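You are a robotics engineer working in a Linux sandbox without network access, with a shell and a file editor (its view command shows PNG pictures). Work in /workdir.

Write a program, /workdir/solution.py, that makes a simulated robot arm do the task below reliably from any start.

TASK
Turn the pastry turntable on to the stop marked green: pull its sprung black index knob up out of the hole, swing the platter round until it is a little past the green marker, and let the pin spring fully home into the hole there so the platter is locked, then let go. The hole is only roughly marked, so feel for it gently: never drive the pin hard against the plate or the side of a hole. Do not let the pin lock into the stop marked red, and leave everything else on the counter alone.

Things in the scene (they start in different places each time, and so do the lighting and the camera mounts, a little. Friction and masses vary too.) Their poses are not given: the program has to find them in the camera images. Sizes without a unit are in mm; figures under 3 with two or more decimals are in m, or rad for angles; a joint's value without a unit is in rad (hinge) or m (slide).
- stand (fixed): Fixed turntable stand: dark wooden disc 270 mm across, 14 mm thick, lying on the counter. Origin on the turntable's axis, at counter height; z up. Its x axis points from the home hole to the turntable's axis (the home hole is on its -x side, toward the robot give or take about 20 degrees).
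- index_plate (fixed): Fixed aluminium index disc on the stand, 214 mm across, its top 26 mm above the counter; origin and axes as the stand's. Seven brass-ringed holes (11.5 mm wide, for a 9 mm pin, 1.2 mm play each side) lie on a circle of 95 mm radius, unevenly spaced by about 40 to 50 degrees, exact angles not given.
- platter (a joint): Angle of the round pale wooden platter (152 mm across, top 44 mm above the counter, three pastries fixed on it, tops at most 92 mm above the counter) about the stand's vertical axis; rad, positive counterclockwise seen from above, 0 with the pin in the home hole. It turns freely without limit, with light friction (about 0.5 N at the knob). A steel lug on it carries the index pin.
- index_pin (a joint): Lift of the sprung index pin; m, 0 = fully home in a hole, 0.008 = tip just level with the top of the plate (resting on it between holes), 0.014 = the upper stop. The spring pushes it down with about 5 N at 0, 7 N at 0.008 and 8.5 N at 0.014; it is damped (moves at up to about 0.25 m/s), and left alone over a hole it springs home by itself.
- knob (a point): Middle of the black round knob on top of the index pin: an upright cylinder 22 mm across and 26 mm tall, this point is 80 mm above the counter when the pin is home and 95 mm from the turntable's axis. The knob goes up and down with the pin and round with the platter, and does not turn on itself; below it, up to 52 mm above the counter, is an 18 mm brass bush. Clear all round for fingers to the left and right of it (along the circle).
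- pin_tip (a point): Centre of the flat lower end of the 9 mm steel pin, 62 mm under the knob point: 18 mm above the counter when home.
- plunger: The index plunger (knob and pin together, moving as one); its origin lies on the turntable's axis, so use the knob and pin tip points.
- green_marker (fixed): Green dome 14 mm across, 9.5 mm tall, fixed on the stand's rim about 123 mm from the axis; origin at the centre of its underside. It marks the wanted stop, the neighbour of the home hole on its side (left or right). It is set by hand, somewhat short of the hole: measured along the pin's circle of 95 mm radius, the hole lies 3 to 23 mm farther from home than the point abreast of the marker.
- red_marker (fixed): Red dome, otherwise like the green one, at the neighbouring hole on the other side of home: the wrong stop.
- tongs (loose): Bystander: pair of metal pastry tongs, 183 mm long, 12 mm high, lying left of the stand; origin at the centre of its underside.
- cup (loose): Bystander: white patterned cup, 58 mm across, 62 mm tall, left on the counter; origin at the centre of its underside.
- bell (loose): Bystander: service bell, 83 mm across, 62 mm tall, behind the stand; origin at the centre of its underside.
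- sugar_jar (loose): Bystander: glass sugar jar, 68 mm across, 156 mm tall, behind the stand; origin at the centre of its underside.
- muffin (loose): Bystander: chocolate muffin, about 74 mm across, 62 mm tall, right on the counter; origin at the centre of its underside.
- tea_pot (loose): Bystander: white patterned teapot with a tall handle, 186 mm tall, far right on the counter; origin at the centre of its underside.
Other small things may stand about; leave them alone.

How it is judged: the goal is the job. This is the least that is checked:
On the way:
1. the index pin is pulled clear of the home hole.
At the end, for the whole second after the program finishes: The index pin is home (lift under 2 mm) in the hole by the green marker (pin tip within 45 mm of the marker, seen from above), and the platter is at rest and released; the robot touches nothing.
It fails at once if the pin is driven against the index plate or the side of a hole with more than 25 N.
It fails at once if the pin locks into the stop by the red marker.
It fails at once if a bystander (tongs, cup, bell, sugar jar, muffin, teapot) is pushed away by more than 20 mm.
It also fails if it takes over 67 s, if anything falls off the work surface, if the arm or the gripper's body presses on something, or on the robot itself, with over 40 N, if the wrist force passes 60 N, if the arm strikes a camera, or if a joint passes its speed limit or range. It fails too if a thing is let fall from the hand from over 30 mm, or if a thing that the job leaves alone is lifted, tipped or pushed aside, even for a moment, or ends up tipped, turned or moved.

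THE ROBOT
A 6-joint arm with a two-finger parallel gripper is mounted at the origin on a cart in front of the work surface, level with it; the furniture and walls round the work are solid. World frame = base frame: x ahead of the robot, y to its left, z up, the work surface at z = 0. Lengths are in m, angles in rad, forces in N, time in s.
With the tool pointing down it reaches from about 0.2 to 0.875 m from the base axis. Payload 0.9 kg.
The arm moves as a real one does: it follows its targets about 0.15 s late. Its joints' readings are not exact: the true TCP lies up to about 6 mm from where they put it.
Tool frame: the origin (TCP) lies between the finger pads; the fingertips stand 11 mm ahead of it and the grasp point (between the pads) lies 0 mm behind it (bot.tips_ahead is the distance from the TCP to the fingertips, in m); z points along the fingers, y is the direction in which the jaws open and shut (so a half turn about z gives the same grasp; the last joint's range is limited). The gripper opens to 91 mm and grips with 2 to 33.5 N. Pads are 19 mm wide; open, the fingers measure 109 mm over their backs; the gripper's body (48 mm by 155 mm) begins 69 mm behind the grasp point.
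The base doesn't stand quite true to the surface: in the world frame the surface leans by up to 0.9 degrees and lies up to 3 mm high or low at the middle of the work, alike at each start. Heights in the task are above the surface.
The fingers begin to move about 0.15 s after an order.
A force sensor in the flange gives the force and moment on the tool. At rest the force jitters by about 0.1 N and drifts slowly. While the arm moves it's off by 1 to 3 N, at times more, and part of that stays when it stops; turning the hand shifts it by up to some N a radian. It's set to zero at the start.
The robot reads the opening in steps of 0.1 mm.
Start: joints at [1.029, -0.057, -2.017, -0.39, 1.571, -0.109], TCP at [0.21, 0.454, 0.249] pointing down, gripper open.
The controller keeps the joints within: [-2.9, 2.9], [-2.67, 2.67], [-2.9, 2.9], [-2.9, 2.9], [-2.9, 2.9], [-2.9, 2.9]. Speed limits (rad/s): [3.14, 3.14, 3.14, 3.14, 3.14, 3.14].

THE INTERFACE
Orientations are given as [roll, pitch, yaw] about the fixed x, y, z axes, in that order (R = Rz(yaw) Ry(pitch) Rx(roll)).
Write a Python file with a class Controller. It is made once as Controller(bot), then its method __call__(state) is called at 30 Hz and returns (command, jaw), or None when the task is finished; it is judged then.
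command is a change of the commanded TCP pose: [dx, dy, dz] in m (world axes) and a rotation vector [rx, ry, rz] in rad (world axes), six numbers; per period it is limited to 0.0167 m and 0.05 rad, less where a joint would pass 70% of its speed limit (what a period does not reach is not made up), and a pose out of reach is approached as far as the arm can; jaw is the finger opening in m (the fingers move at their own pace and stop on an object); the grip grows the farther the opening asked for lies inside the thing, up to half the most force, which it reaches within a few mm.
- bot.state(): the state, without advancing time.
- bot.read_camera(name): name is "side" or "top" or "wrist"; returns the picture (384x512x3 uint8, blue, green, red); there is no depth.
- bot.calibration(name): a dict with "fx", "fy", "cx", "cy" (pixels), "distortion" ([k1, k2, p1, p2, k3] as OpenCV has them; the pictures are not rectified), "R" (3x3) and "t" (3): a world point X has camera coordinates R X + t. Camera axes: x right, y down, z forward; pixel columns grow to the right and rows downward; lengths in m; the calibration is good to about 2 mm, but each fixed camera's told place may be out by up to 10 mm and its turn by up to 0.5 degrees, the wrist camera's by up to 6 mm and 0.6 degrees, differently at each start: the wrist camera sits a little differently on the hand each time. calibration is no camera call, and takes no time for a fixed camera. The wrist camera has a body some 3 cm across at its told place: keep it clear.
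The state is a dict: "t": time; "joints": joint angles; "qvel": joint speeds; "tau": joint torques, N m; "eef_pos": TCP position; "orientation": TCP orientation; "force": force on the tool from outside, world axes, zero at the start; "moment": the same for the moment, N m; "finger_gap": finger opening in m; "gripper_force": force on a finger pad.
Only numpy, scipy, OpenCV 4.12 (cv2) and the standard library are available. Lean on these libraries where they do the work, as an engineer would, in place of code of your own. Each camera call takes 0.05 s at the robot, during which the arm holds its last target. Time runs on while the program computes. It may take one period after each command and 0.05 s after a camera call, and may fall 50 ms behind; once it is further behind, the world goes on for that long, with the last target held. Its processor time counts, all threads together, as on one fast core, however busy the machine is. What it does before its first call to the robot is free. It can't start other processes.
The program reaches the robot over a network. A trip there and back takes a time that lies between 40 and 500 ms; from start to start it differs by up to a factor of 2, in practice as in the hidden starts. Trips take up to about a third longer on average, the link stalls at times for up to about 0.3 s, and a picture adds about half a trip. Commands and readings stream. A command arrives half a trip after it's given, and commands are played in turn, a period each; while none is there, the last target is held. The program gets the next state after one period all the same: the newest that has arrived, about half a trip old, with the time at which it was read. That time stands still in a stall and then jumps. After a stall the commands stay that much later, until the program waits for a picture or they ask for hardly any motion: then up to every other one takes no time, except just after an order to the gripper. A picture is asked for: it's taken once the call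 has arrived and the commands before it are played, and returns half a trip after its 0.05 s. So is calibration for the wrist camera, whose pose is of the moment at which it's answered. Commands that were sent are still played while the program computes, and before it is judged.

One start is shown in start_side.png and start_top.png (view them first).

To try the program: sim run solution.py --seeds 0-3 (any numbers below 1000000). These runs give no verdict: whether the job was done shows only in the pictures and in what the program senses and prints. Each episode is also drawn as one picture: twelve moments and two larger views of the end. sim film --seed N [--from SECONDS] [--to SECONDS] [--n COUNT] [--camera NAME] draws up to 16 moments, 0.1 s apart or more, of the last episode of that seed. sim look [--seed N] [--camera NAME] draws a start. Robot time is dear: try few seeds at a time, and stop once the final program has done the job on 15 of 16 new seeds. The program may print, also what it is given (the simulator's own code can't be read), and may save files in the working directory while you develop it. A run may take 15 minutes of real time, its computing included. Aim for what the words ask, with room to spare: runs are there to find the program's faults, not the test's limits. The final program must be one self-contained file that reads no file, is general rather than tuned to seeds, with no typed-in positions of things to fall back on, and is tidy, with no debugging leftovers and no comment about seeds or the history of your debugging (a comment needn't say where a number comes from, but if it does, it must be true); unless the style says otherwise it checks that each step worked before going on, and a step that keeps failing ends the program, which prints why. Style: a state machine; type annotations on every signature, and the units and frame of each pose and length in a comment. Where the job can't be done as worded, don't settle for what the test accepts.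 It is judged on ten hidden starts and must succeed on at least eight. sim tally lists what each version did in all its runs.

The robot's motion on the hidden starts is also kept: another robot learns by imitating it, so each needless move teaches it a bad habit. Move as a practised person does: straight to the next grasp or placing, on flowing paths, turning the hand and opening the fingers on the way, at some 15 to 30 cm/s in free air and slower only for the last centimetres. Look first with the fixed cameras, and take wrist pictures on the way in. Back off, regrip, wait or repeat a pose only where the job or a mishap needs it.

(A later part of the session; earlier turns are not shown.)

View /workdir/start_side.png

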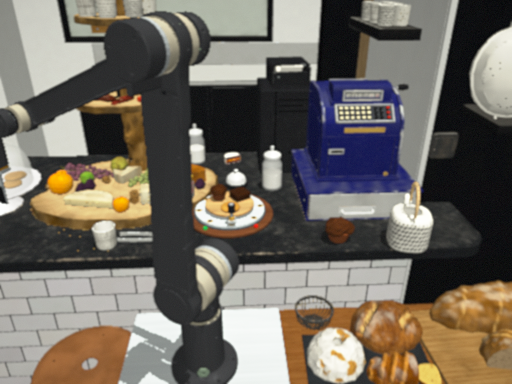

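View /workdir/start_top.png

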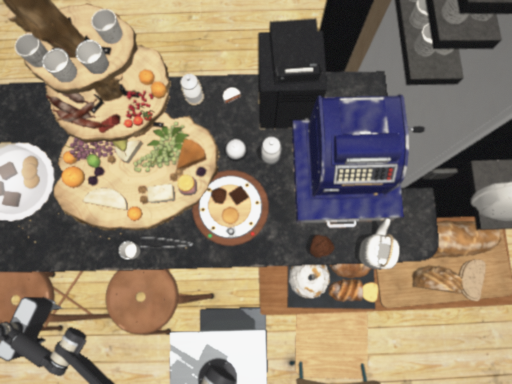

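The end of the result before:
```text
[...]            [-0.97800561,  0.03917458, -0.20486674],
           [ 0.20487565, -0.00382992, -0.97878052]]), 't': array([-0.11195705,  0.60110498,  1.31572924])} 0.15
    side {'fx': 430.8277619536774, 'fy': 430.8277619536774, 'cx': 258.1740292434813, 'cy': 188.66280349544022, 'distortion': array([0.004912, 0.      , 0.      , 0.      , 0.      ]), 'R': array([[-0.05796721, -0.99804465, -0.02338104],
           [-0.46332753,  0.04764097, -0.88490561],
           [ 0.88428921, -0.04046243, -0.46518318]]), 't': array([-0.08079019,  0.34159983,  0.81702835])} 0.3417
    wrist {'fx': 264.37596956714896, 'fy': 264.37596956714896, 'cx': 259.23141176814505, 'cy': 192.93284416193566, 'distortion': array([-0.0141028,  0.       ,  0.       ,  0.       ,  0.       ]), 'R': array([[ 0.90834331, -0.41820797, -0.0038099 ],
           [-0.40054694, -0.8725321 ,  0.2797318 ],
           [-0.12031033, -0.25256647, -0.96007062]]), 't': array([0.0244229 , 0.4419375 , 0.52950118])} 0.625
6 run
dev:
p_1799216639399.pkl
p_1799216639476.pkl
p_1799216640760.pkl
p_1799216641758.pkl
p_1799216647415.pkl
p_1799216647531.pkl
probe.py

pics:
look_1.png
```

```bash
cd /workdir; cat > dev/v.py <<'E'
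import pickle,glob,cv2,numpy as np
from scipy.spatial.transform import Rotation as Ro
rows=[]
for f in sorted(glob.glob('dev/p_*.pkl')):
    d=pickle.load(open(f,'rb'))
    t=d['top'][0][140:280,160:320]; s=d['side'][0][140:280,160:320]
    rows.append(np.vstack([cv2.resize(x,None,fx=3,fy=3,interpolation=cv2.INTER_CUBIC) for x in (t,s)]))
    for c in ('top','side'):
        k=d[c][1]; print(c,-k['R'].T@k['t'])
    st=d['state'];k=d['wrist'][1];R=Ro.from_euler('xyz',st['orientation']).as_matrix()
print(R.T@(-k['R'].T@k['t']-st['eef_pos']),'\n',R.T@k['R'].T)
cv2.imwrite('dev/a.png',np.vstack([np.hstack(rows[:3]),np.hstack(rows[3:])]))
E
python dev/v.py
```

View /workdir/dev/a.png

```text
top [ 0.33504672 -0.12743761  1.38427723]
side [-0.57755926 -0.05327381  0.69244371]
top [ 0.33982993 -0.13708088  1.41164067]
side [-0.59578258 -0.05652585  0.68577599]
top [ 0.34027895 -0.11826496  1.39190482]
side [-0.59544272 -0.05782488  0.66889846]
top [ 0.32509311 -0.13691005  1.41768628]
side [-0.57140756 -0.05585784  0.68818603]
top [ 0.3139425  -0.1303792   1.41047736]
side [-0.56889992 -0.06384741  0.68046249]
top [ 0.33801562 -0.12980622  1.37910023]
side [-0.58872119 -0.05338137  0.69320694]
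[ 0.07275713 -0.02270401 -0.13860499] 
 [[-7.72677525e-05 -9.62027716e-01 -2.72951767e-01]
 [ 9.99999997e-01 -6.56230764e-05 -5.17913256e-05]
 [ 3.19127560e-05 -2.72951770e-01  9.62027718e-01]]
```

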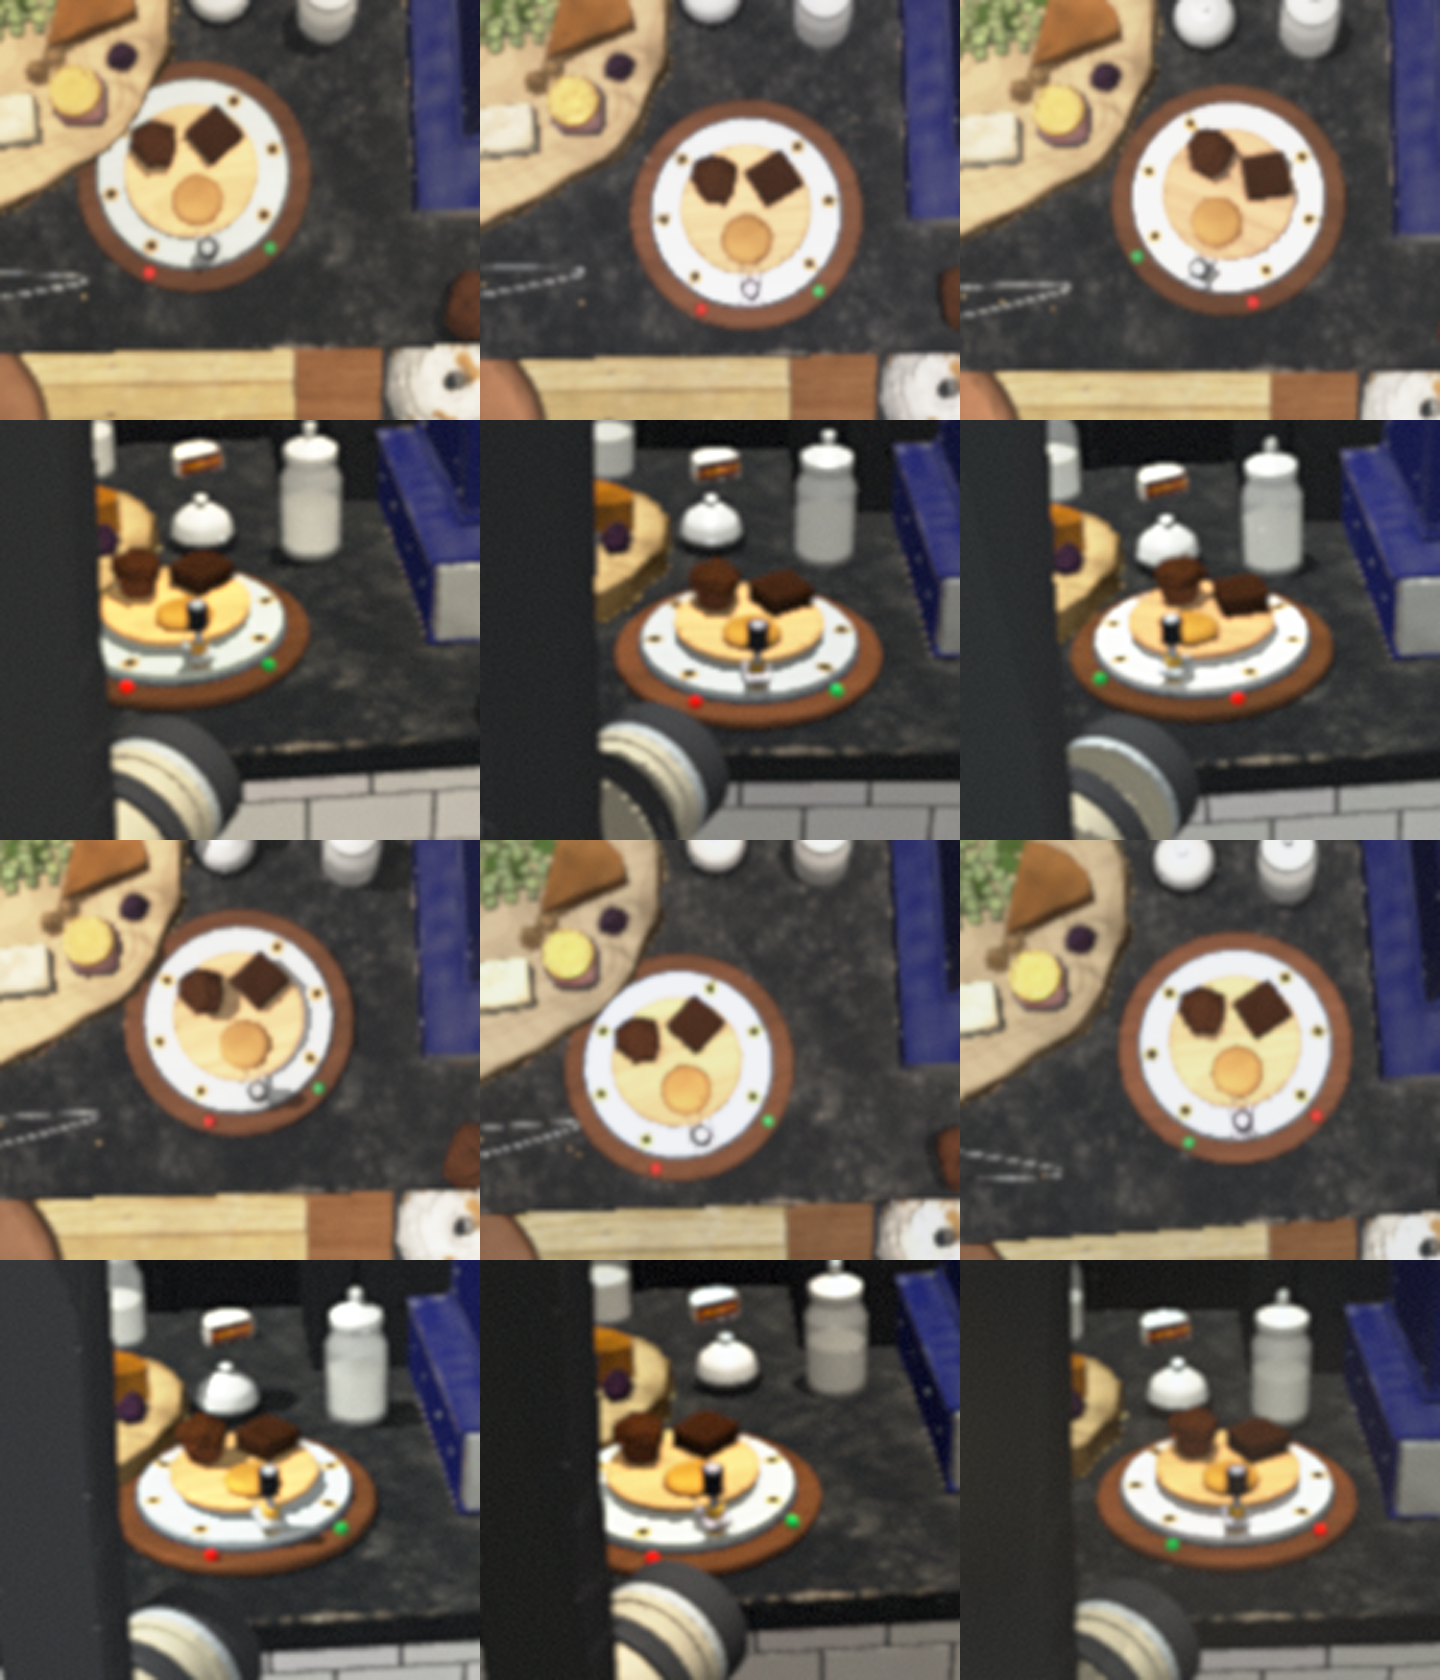

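```bash
cd /workdir; cat > dev/vis.py <<'E'
import numpy as np, cv2
from scipy import ndimage
class Cam:
    def __init__(s,k):
        s.K=np.array([[k['fx'],0,k['cx']],[0,k['fy'],k['cy']],[0,0,1.]]); s.d=np.array(k['distortion'],float); s.R=np.array(k['R']); s.t=np.array(k['t'])
    def project(s,X):
        p=X@s.R.T+s.t; xy=p[...,:2]/p[...,2:]; r2=(xy**2).sum(-1,keepdims=True)
        xy=xy*(1+s.d[0]*r2+s.d[1]*r2**2)
        return xy*[s.K[0,0],s.K[1,1]]+s.K[:2,2]
    def plan(s,img,x0,y0,n,m,res,z):
        g=np.stack(np.meshgrid(x0+res*np.arange(n),y0+res*np.arange(m),[z],indexing='ij'),-1)[:,:,0]
        uv=s.project(g).astype(np.float32)
        return cv2.remap(img,uv[...,0],uv[...,1],cv2.INTER_LINEAR)
def coarse(img,cam):
    res=.003;x0,y0=.15,-.6
    P=cam.plan(img,x0,y0,270,400,res,.024).astype(np.float32)
    b,g,r=cv2.split(P)
    white=P.min(2)/255; brown=np.clip((r-b)/(r+b+30),0,.3)*(white<.5)
    k=np.hypot(*np.mgrid[-46:47,-46:47])*res
    def ring(im,a,c):
        m=((k>a)&(k<c)).astype(np.float32); return cv2.filter2D(im.astype(np.float32),-1,m/m.sum())
    sc=ring(white,.084,.104)-ring(white,.111,.132)+ring(brown,.111,.132)-ring(brown,.084,.104)
    i,j=np.unravel_index(sc.argmax(),sc.shape)
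    c=np.array([x0+i*res,y0+j*res])
    s2=sc.copy(); s2[max(i-15,0):i+15,max(j-15,0):j+15]=0
    a=np.radians(np.arange(-110,110,.5)); rr=np.arange(.115,.132,.002)
    X=np.stack([c[0]-np.outer(rr,np.cos(a)),c[1]-np.outer(rr,np.sin(a)),np.full((len(rr),len(a)),.019)],-1)
    uv=cam.project(X).astype(np.float32)
    b,g,r=cv2.split(cv2.remap(img,uv[...,0],uv[...,1],cv2.INTER_LINEAR).astype(np.float32))
    G=ndimage.gaussian_filter1d((g-np.maximum(r,b)).max(0),3); Rr=ndimage.gaussian_filter1d((r-2*g+b).max(0),3)
    return c,a[G.argmax()],a[Rr.argmax()],(sc.max(),s2.max(),G.max(),np.median(G),Rr.max(),np.median(Rr))
if __name__=='__main__':
    import glob,pickle,time
    for f in sorted(glob.glob('dev/p_*.pkl')):
        d=pickle.load(open(f,'rb')); t=time.time()
        c,g,r,q=coarse(d['top'][0],Cam(d['top'][1])); print(c,np.degrees([g,r]),np.round(q,2),time.time()-t)
E
python dev/vis.py
cat > dev/probe2.py <<'E'
import sys,pickle,time
from scipy.spatial.transform import Rotation as Ro
E
sed '/^if __name__/,$d' dev/vis.py >> dev/probe2.py
cat >> dev/probe2.py <<'E'
class Controller:
    def __init__(s,bot):
        s.bot=bot; s.d={'log':[],'pics':[]}; s.g=s.run()
    def pic(s,name):
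        im=s.bot.read_camera('wrist'); st=s.bot.state(); k=s.bot.calibration('wrist'); s.d['pics'].append((name,im,k,st))
    def move(s,p,R,T,jaw):
        p0,R0=s.p.copy(),s.R; rv=(R*R0.inv()).as_rotvec(); n=int(T*30); u0=0
        for i in range(1,n+1):
            u=i/n;u=u**3*(10-15*u+6*u*u)
            yield np.r_[(p-p0)*(u-u0),rv*(u-u0)],jaw; u0=u
        s.p,s.R=p.copy(),R
        for i in range(12): yield np.zeros(6),jaw
    def run(s):
        b=s.bot; im=b.read_camera('top'); k=b.calibration('top'); s.d['top']=(im,k)
        c,g,r,q=coarse(im,Cam(k)); h=(g+r)/2
        st=b.state(); s.p=st['eef_pos'].copy(); s.R=Ro.from_euler('xyz',st['orientation']); s.d['st0']=st
        s.pic('start')
        kn=c-.095*np.array([np.cos(h),np.sin(h)]); R=Ro.from_euler('xyz',[np.pi,0,h])
        s.d['c']=(c,g,r)
        yield from s.move(np.r_[kn,.19],R,3,.05); s.pic('h19'); print(s.p,b.state()['eef_pos'],h,b.state()['orientation'])
        yield from s.move(np.r_[kn,.15],R,.7,.05); s.pic('h15')
        yield from s.move(np.r_[kn,.12],R,.7,.05); s.pic('h12');print(s.p,b.state()['eef_pos'],h,b.state()['orientation'])
        pickle.dump(s.d,open('/workdir/dev/q_%d.pkl'%(time.time()*1000),'wb'))
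    def __call__(s,st):
        s.d['log'].append(st)
        return next(s.g,None)
E
```

```text
[ 0.552 -0.021] [ 44.5 -25. ] [  0.72   0.23  67.78 -25.06 139.98  17.54] 0.05692434310913086
[ 0.525 -0.105] [ 41.5 -25.5] [  0.86   0.21  69.28 -36.31 129.28  24.72] 0.03659200668334961
[ 0.564 -0.093] [-57.   12.5] [  0.87   0.27  65.86 -29.98 137.29  17.59] 0.03269600868225098
[ 0.57  -0.069] [ 47.5 -17.5] [  0.84   0.28  62.39 -31.62 127.65  21.38] 0.03274655342102051
[ 0.522 -0.024] [ 56.5 -13.5] [  0.84   0.25  72.79 -27.51 128.06  22.28] 0.03532075881958008
[ 0.555 -0.117] [-29.  44.] [  0.86   0.27  68.5  -35.62 131.9   24.98] 0.035642147064208984
```

```bash
cd /workdir; sim run dev/probe2.py --seeds 0-2; cat > dev/v2.py <<'E'
import pickle,glob,cv2,numpy as np
rows=[]
for f in sorted(glob.glob('dev/q_*.pkl')):
    d=pickle.load(open(f,'rb'))
    rows.append(np.hstack([p[1] for p in d['pics'][1:]]))
cv2.imwrite('dev/a.png',np.vstack(rows))
cv2.imwrite('dev/b.png',cv2.resize(d['pics'][2][1],None,fx=3,fy=3,interpolation=cv2.INTER_CUBIC))
E
python dev/v2.py
```

View /workdir/dev/a.png

View /workdir/dev/b.png

```text
seed 0: ran (8.52 s)
  peaks (forces smoothed over 0.04 s; joint_speed as a share of its limit): {'wrist_N': 0.57, 'joint_speed': 0.29}
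  printed:
    [ 0.47607365 -0.05702838  0.19      ] [ 0.47802973 -0.05589068  0.19285209] -0.38833575856873837 [ 3.1402256  -0.00669383 -0.38971384]
    [ 0.47607365 -0.05702838  0.12      ] [ 0.47794607 -0.05644458  0.12289294] -0.38833575856873837 [ 3.13782763 -0.00721375 -0.38975734]
seed 1: ran (8.47 s)
  peaks (forces smoothed over 0.04 s; joint_speed as a share of its limit): {'wrist_N': 0.9, 'joint_speed': 0.28}
  printed:
    [ 0.45837217 -0.0370882   0.19      ] [ 0.46021632 -0.03645103  0.19282567] 0.17016960206944712 [ 3.13778397 -0.00700246  0.16885532]
    [ 0.45837217 -0.0370882   0.12      ] [ 0.46026257 -0.03649973  0.1228815 ] 0.17016960206944712 [ 3.13782511 -0.00718679  0.16875718]
seed 2: ran (8.71 s)
  peaks (forces smoothed over 0.04 s; joint_speed as a share of its limit): {'wrist_N': 0.57, 'joint_speed': 0.31}
  printed:
    [ 0.47823705 -0.09358781  0.19      ] [ 0.48008281 -0.09296356  0.19283975] 0.26179938779914946 [ 3.13779582 -0.00704874  0.2604472 ]
    [ 0.47823705 -0.09358781  0.12      ] [ 0.48012417 -0.09295766  0.12288377] 0.26179938779914946 [ 3.13780313 -0.0071955   0.26049981]
seed 0 drawn, picture: /workdir/pics/film_9_0.png
seed 1 drawn, picture: /workdir/pics/film_9_1.png
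seed 2 drawn, picture: /workdir/pics/film_9_2.png
3 run
```

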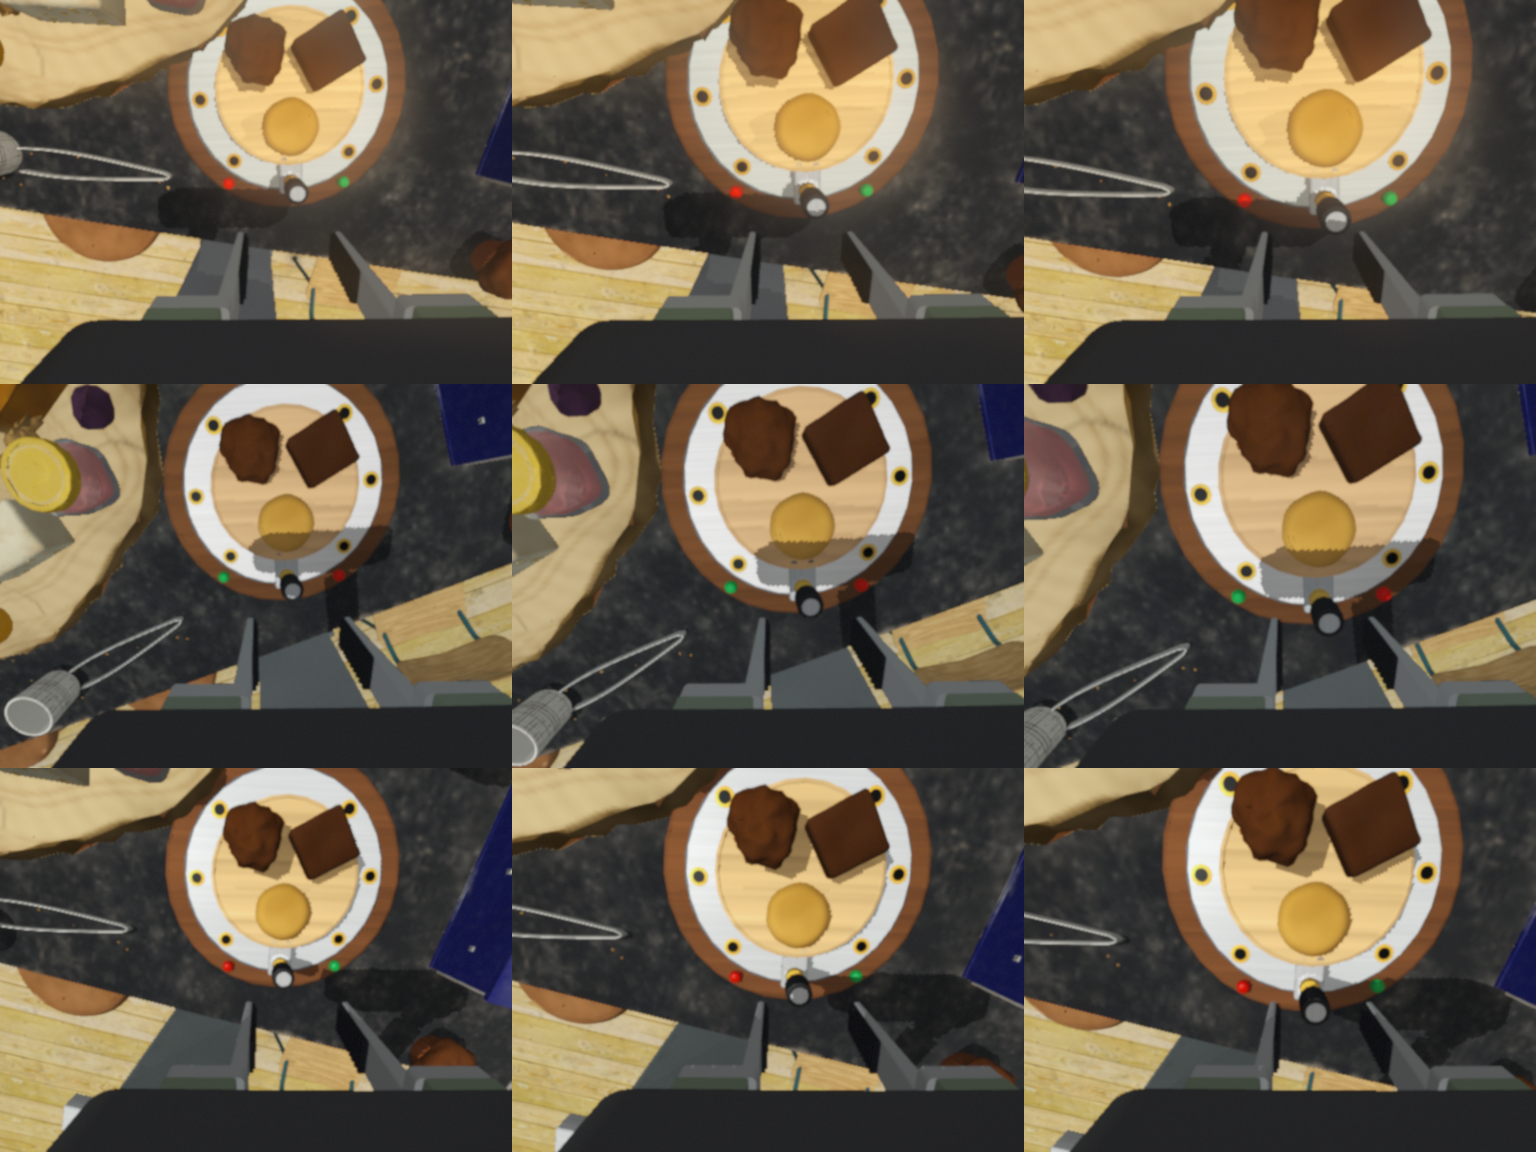

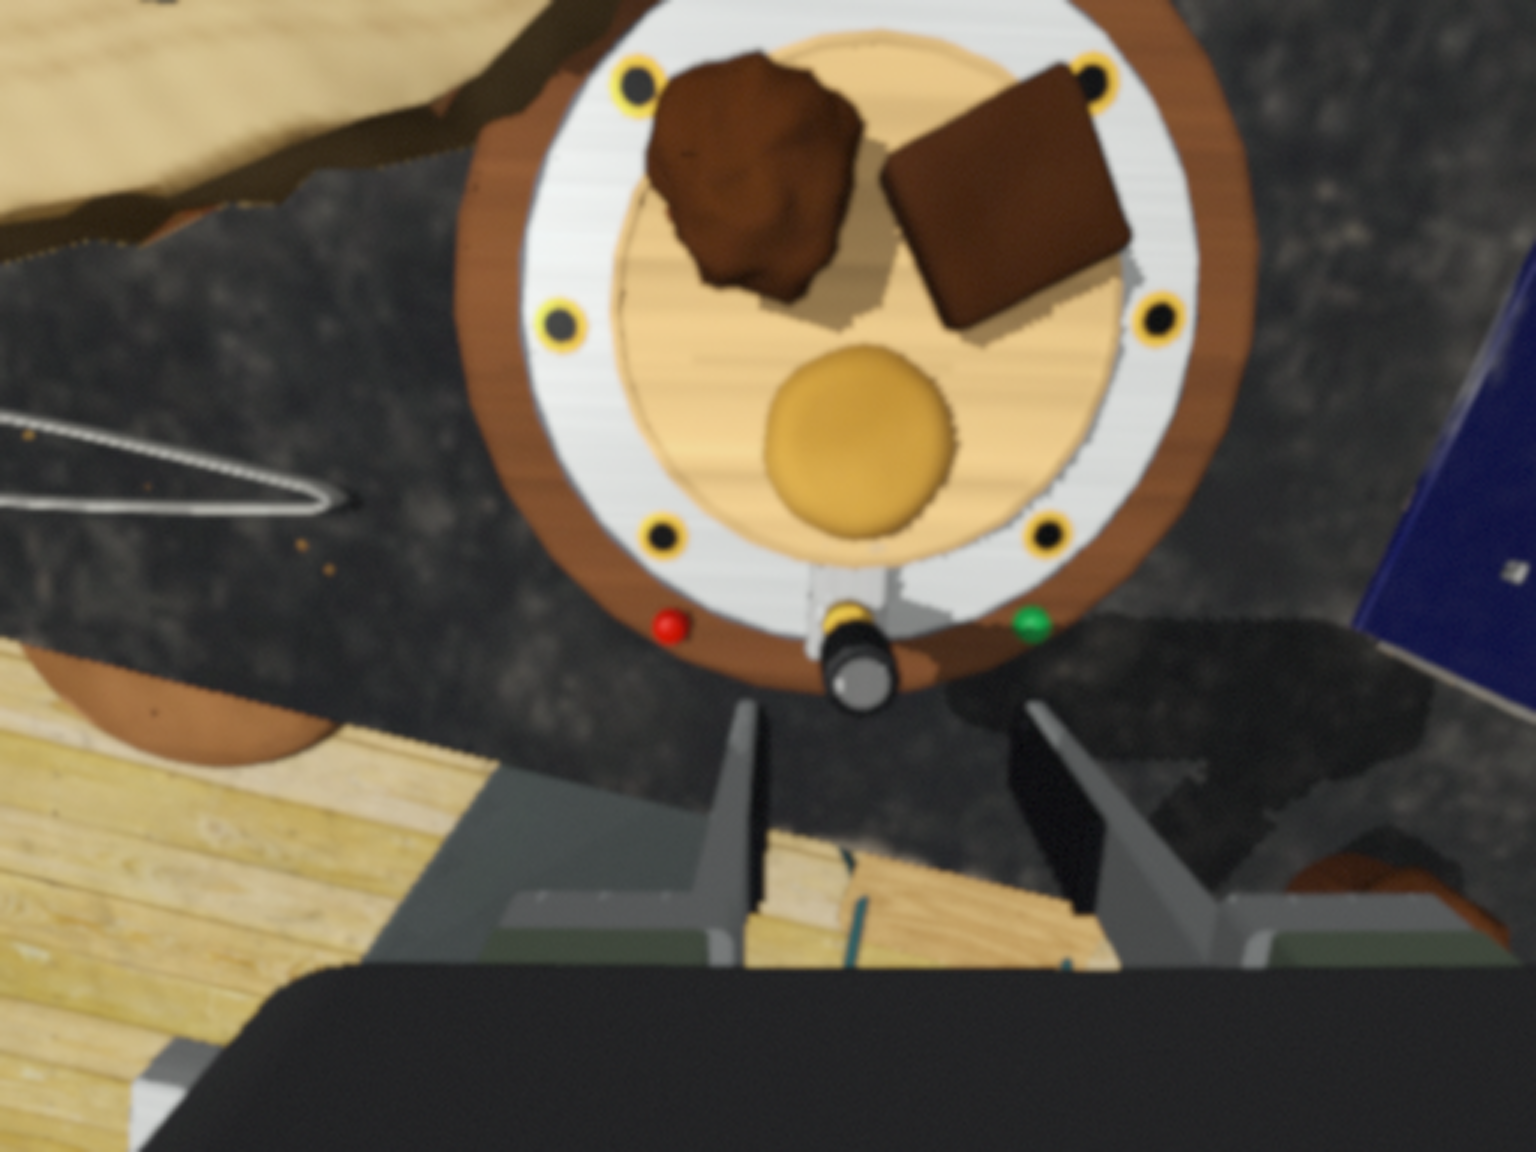

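```bash
cd /workdir; cat > dev/v3.py <<'E'
import pickle,glob,cv2,numpy as np
rows=[]
for f in sorted(glob.glob('dev/q_*.pkl')):
    d=pickle.load(open(f,'rb'))
    im=d['pics'][2][1]; print([p[3]['finger_gap'] for p in d['pics']])
    x=cv2.resize(im[220:330,200:440],None,fx=6,fy=6,interpolation=cv2.INTER_CUBIC)
    rows.append(np.clip(x*2.0,0,255).astype(np.uint8))
cv2.imwrite('dev/a.png',np.vstack(rows))
L=d['log']
for s in L[::4]: print(round(s['t'],2),np.round(s['eef_pos']*1e3,1),np.round(s['force'],2),round(s['finger_gap'],4))
E
python dev/v3.py
```

View /workdir/dev/a.png

View /workdir/pics/film_9_0.png

```text
[0.091164, 0.049969, 0.049969, 0.049969]
[0.091164, 0.049969, 0.049969, 0.049969]
[0.091164, 0.049969, 0.049969, 0.049969]
0.0 [207.8 453.3 246.6] [0. 0. 0.] 0.0912
0.7 [207.9 453.3 246.6] [0.32 0.01 0.01] 0.0912
0.82 [207.9 453.3 246.6] [0.28 0.05 0.24] 0.0912
0.96 [208.3 453.1 246.9] [-0.08 -0.11  0.58] 0.0797
1.09 [210.5 450.6 248. ] [-0.3  -0.25  0.78] 0.0603
1.23 [214.7 443.  247.9] [-0.94  0.21  0.61] 0.0506
1.36 [220.7 431.3 247. ] [-0.55 -0.52 -1.16] 0.0501
1.49 [229.9 413.2 245.3] [ 0.52 -0.18 -0.6 ] 0.05
1.63 [242.9 387.4 242.7] [-0.15 -0.67 -0.38] 0.05
1.76 [257.1 359.3 239.9] [ 0.86 -1.68 -0.46] 0.05
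1.89 [273.8 325.9 236.5] [-0.72 -0.15  1.49] 0.05
2.03 [294.5 284.5 232.2] [-0.59  0.39 -0.21] 0.05
2.17 [315.8 242.  227.8] [-1.12 -0.22  0.33] 0.05
2.3 [337.9 197.5 223.2] [ 0.45 -0.84  0.18] 0.05
2.43 [360.2 152.4 219.1] [-1.81 -0.75  0.14] 0.05
2.55 [378.6 113.2 214.3] [-2.21 -1.35  0.82] 0.05
2.68 [398.9  68.8 209.2] [-2.27 -2.71 -0.12] 0.05
2.83 [418.8  27.5 205.1] [-3.12 -1.43 -1.43] 0.05
2.95 [434.2  -4.8 201.8] [-1.42 -1.93  0.39] 0.05
3.09 [449.  -35.7 198.6] [-1.15 -0.84  0.1 ] 0.05
3.23 [460.7 -59.9 196.1] [-1.3  -3.46 -0.2 ] 0.05
3.36 [469.  -74.7 194.7] [-1.54 -1.58  0.56] 0.05
3.49 [475.  -85.  193.7] [-2.05 -1.94  0.35] 0.05
3.63 [478.4 -90.6 193.1] [-1.55 -1.5   0.29] 0.05
3.76 [479.6 -92.3 192.9] [-2.29 -1.28  0.32] 0.05
3.88 [479.9 -92.7 192.8] [-1.96 -1.1   0.62] 0.05
4.42 [480.1 -93.  192.8] [-1.82 -1.39  1.06] 0.05
4.57 [480.1 -93.  192.8] [-1.58 -1.21  0.87] 0.05
4.69 [480.6 -93.2 192.7] [-1.5  -1.62  1.28] 0.05
4.83 [481.4 -93.4 188.2] [-1.46 -0.67  0.24] 0.05
4.95 [480.8 -93.1 177. ] [-1.68 -1.42 -0.17] 0.05
5.08 [480.2 -93.  163.9] [-1.12 -1.54 -1.  ] 0.05
5.22 [479.9 -93.  155.7] [-2.16 -1.84 -0.35] 0.05
5.36 [480.1 -93.  153.4] [-1.96 -1.43  0.46] 0.05
5.88 [480.1 -93.  152.9] [-2.06 -1.29  0.91] 0.05
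6.02 [480.1 -93.  152.9] [-2.13 -1.4   0.83] 0.05
6.14 [480.1 -93.1 152.7] [-2.08 -1.38  0.87] 0.05
6.28 [480.3 -93.1 150.1] [-1.32 -2.51  0.24] 0.05
6.42 [480.2 -93.  142.2] [-1.73 -1.29  0.17] 0.05
6.54 [480.  -92.9 133.1] [-0.53 -1.71  0.5 ] 0.05
6.67 [479.8 -92.9 125.9] [-1.62 -1.61 -0.48] 0.05
6.81 [480.  -92.9 123.4] [-0.66 -1.82  0.42] 0.05
6.94 [480.2 -93.  123.1] [-1.26 -1.24  0.41] 0.05
```

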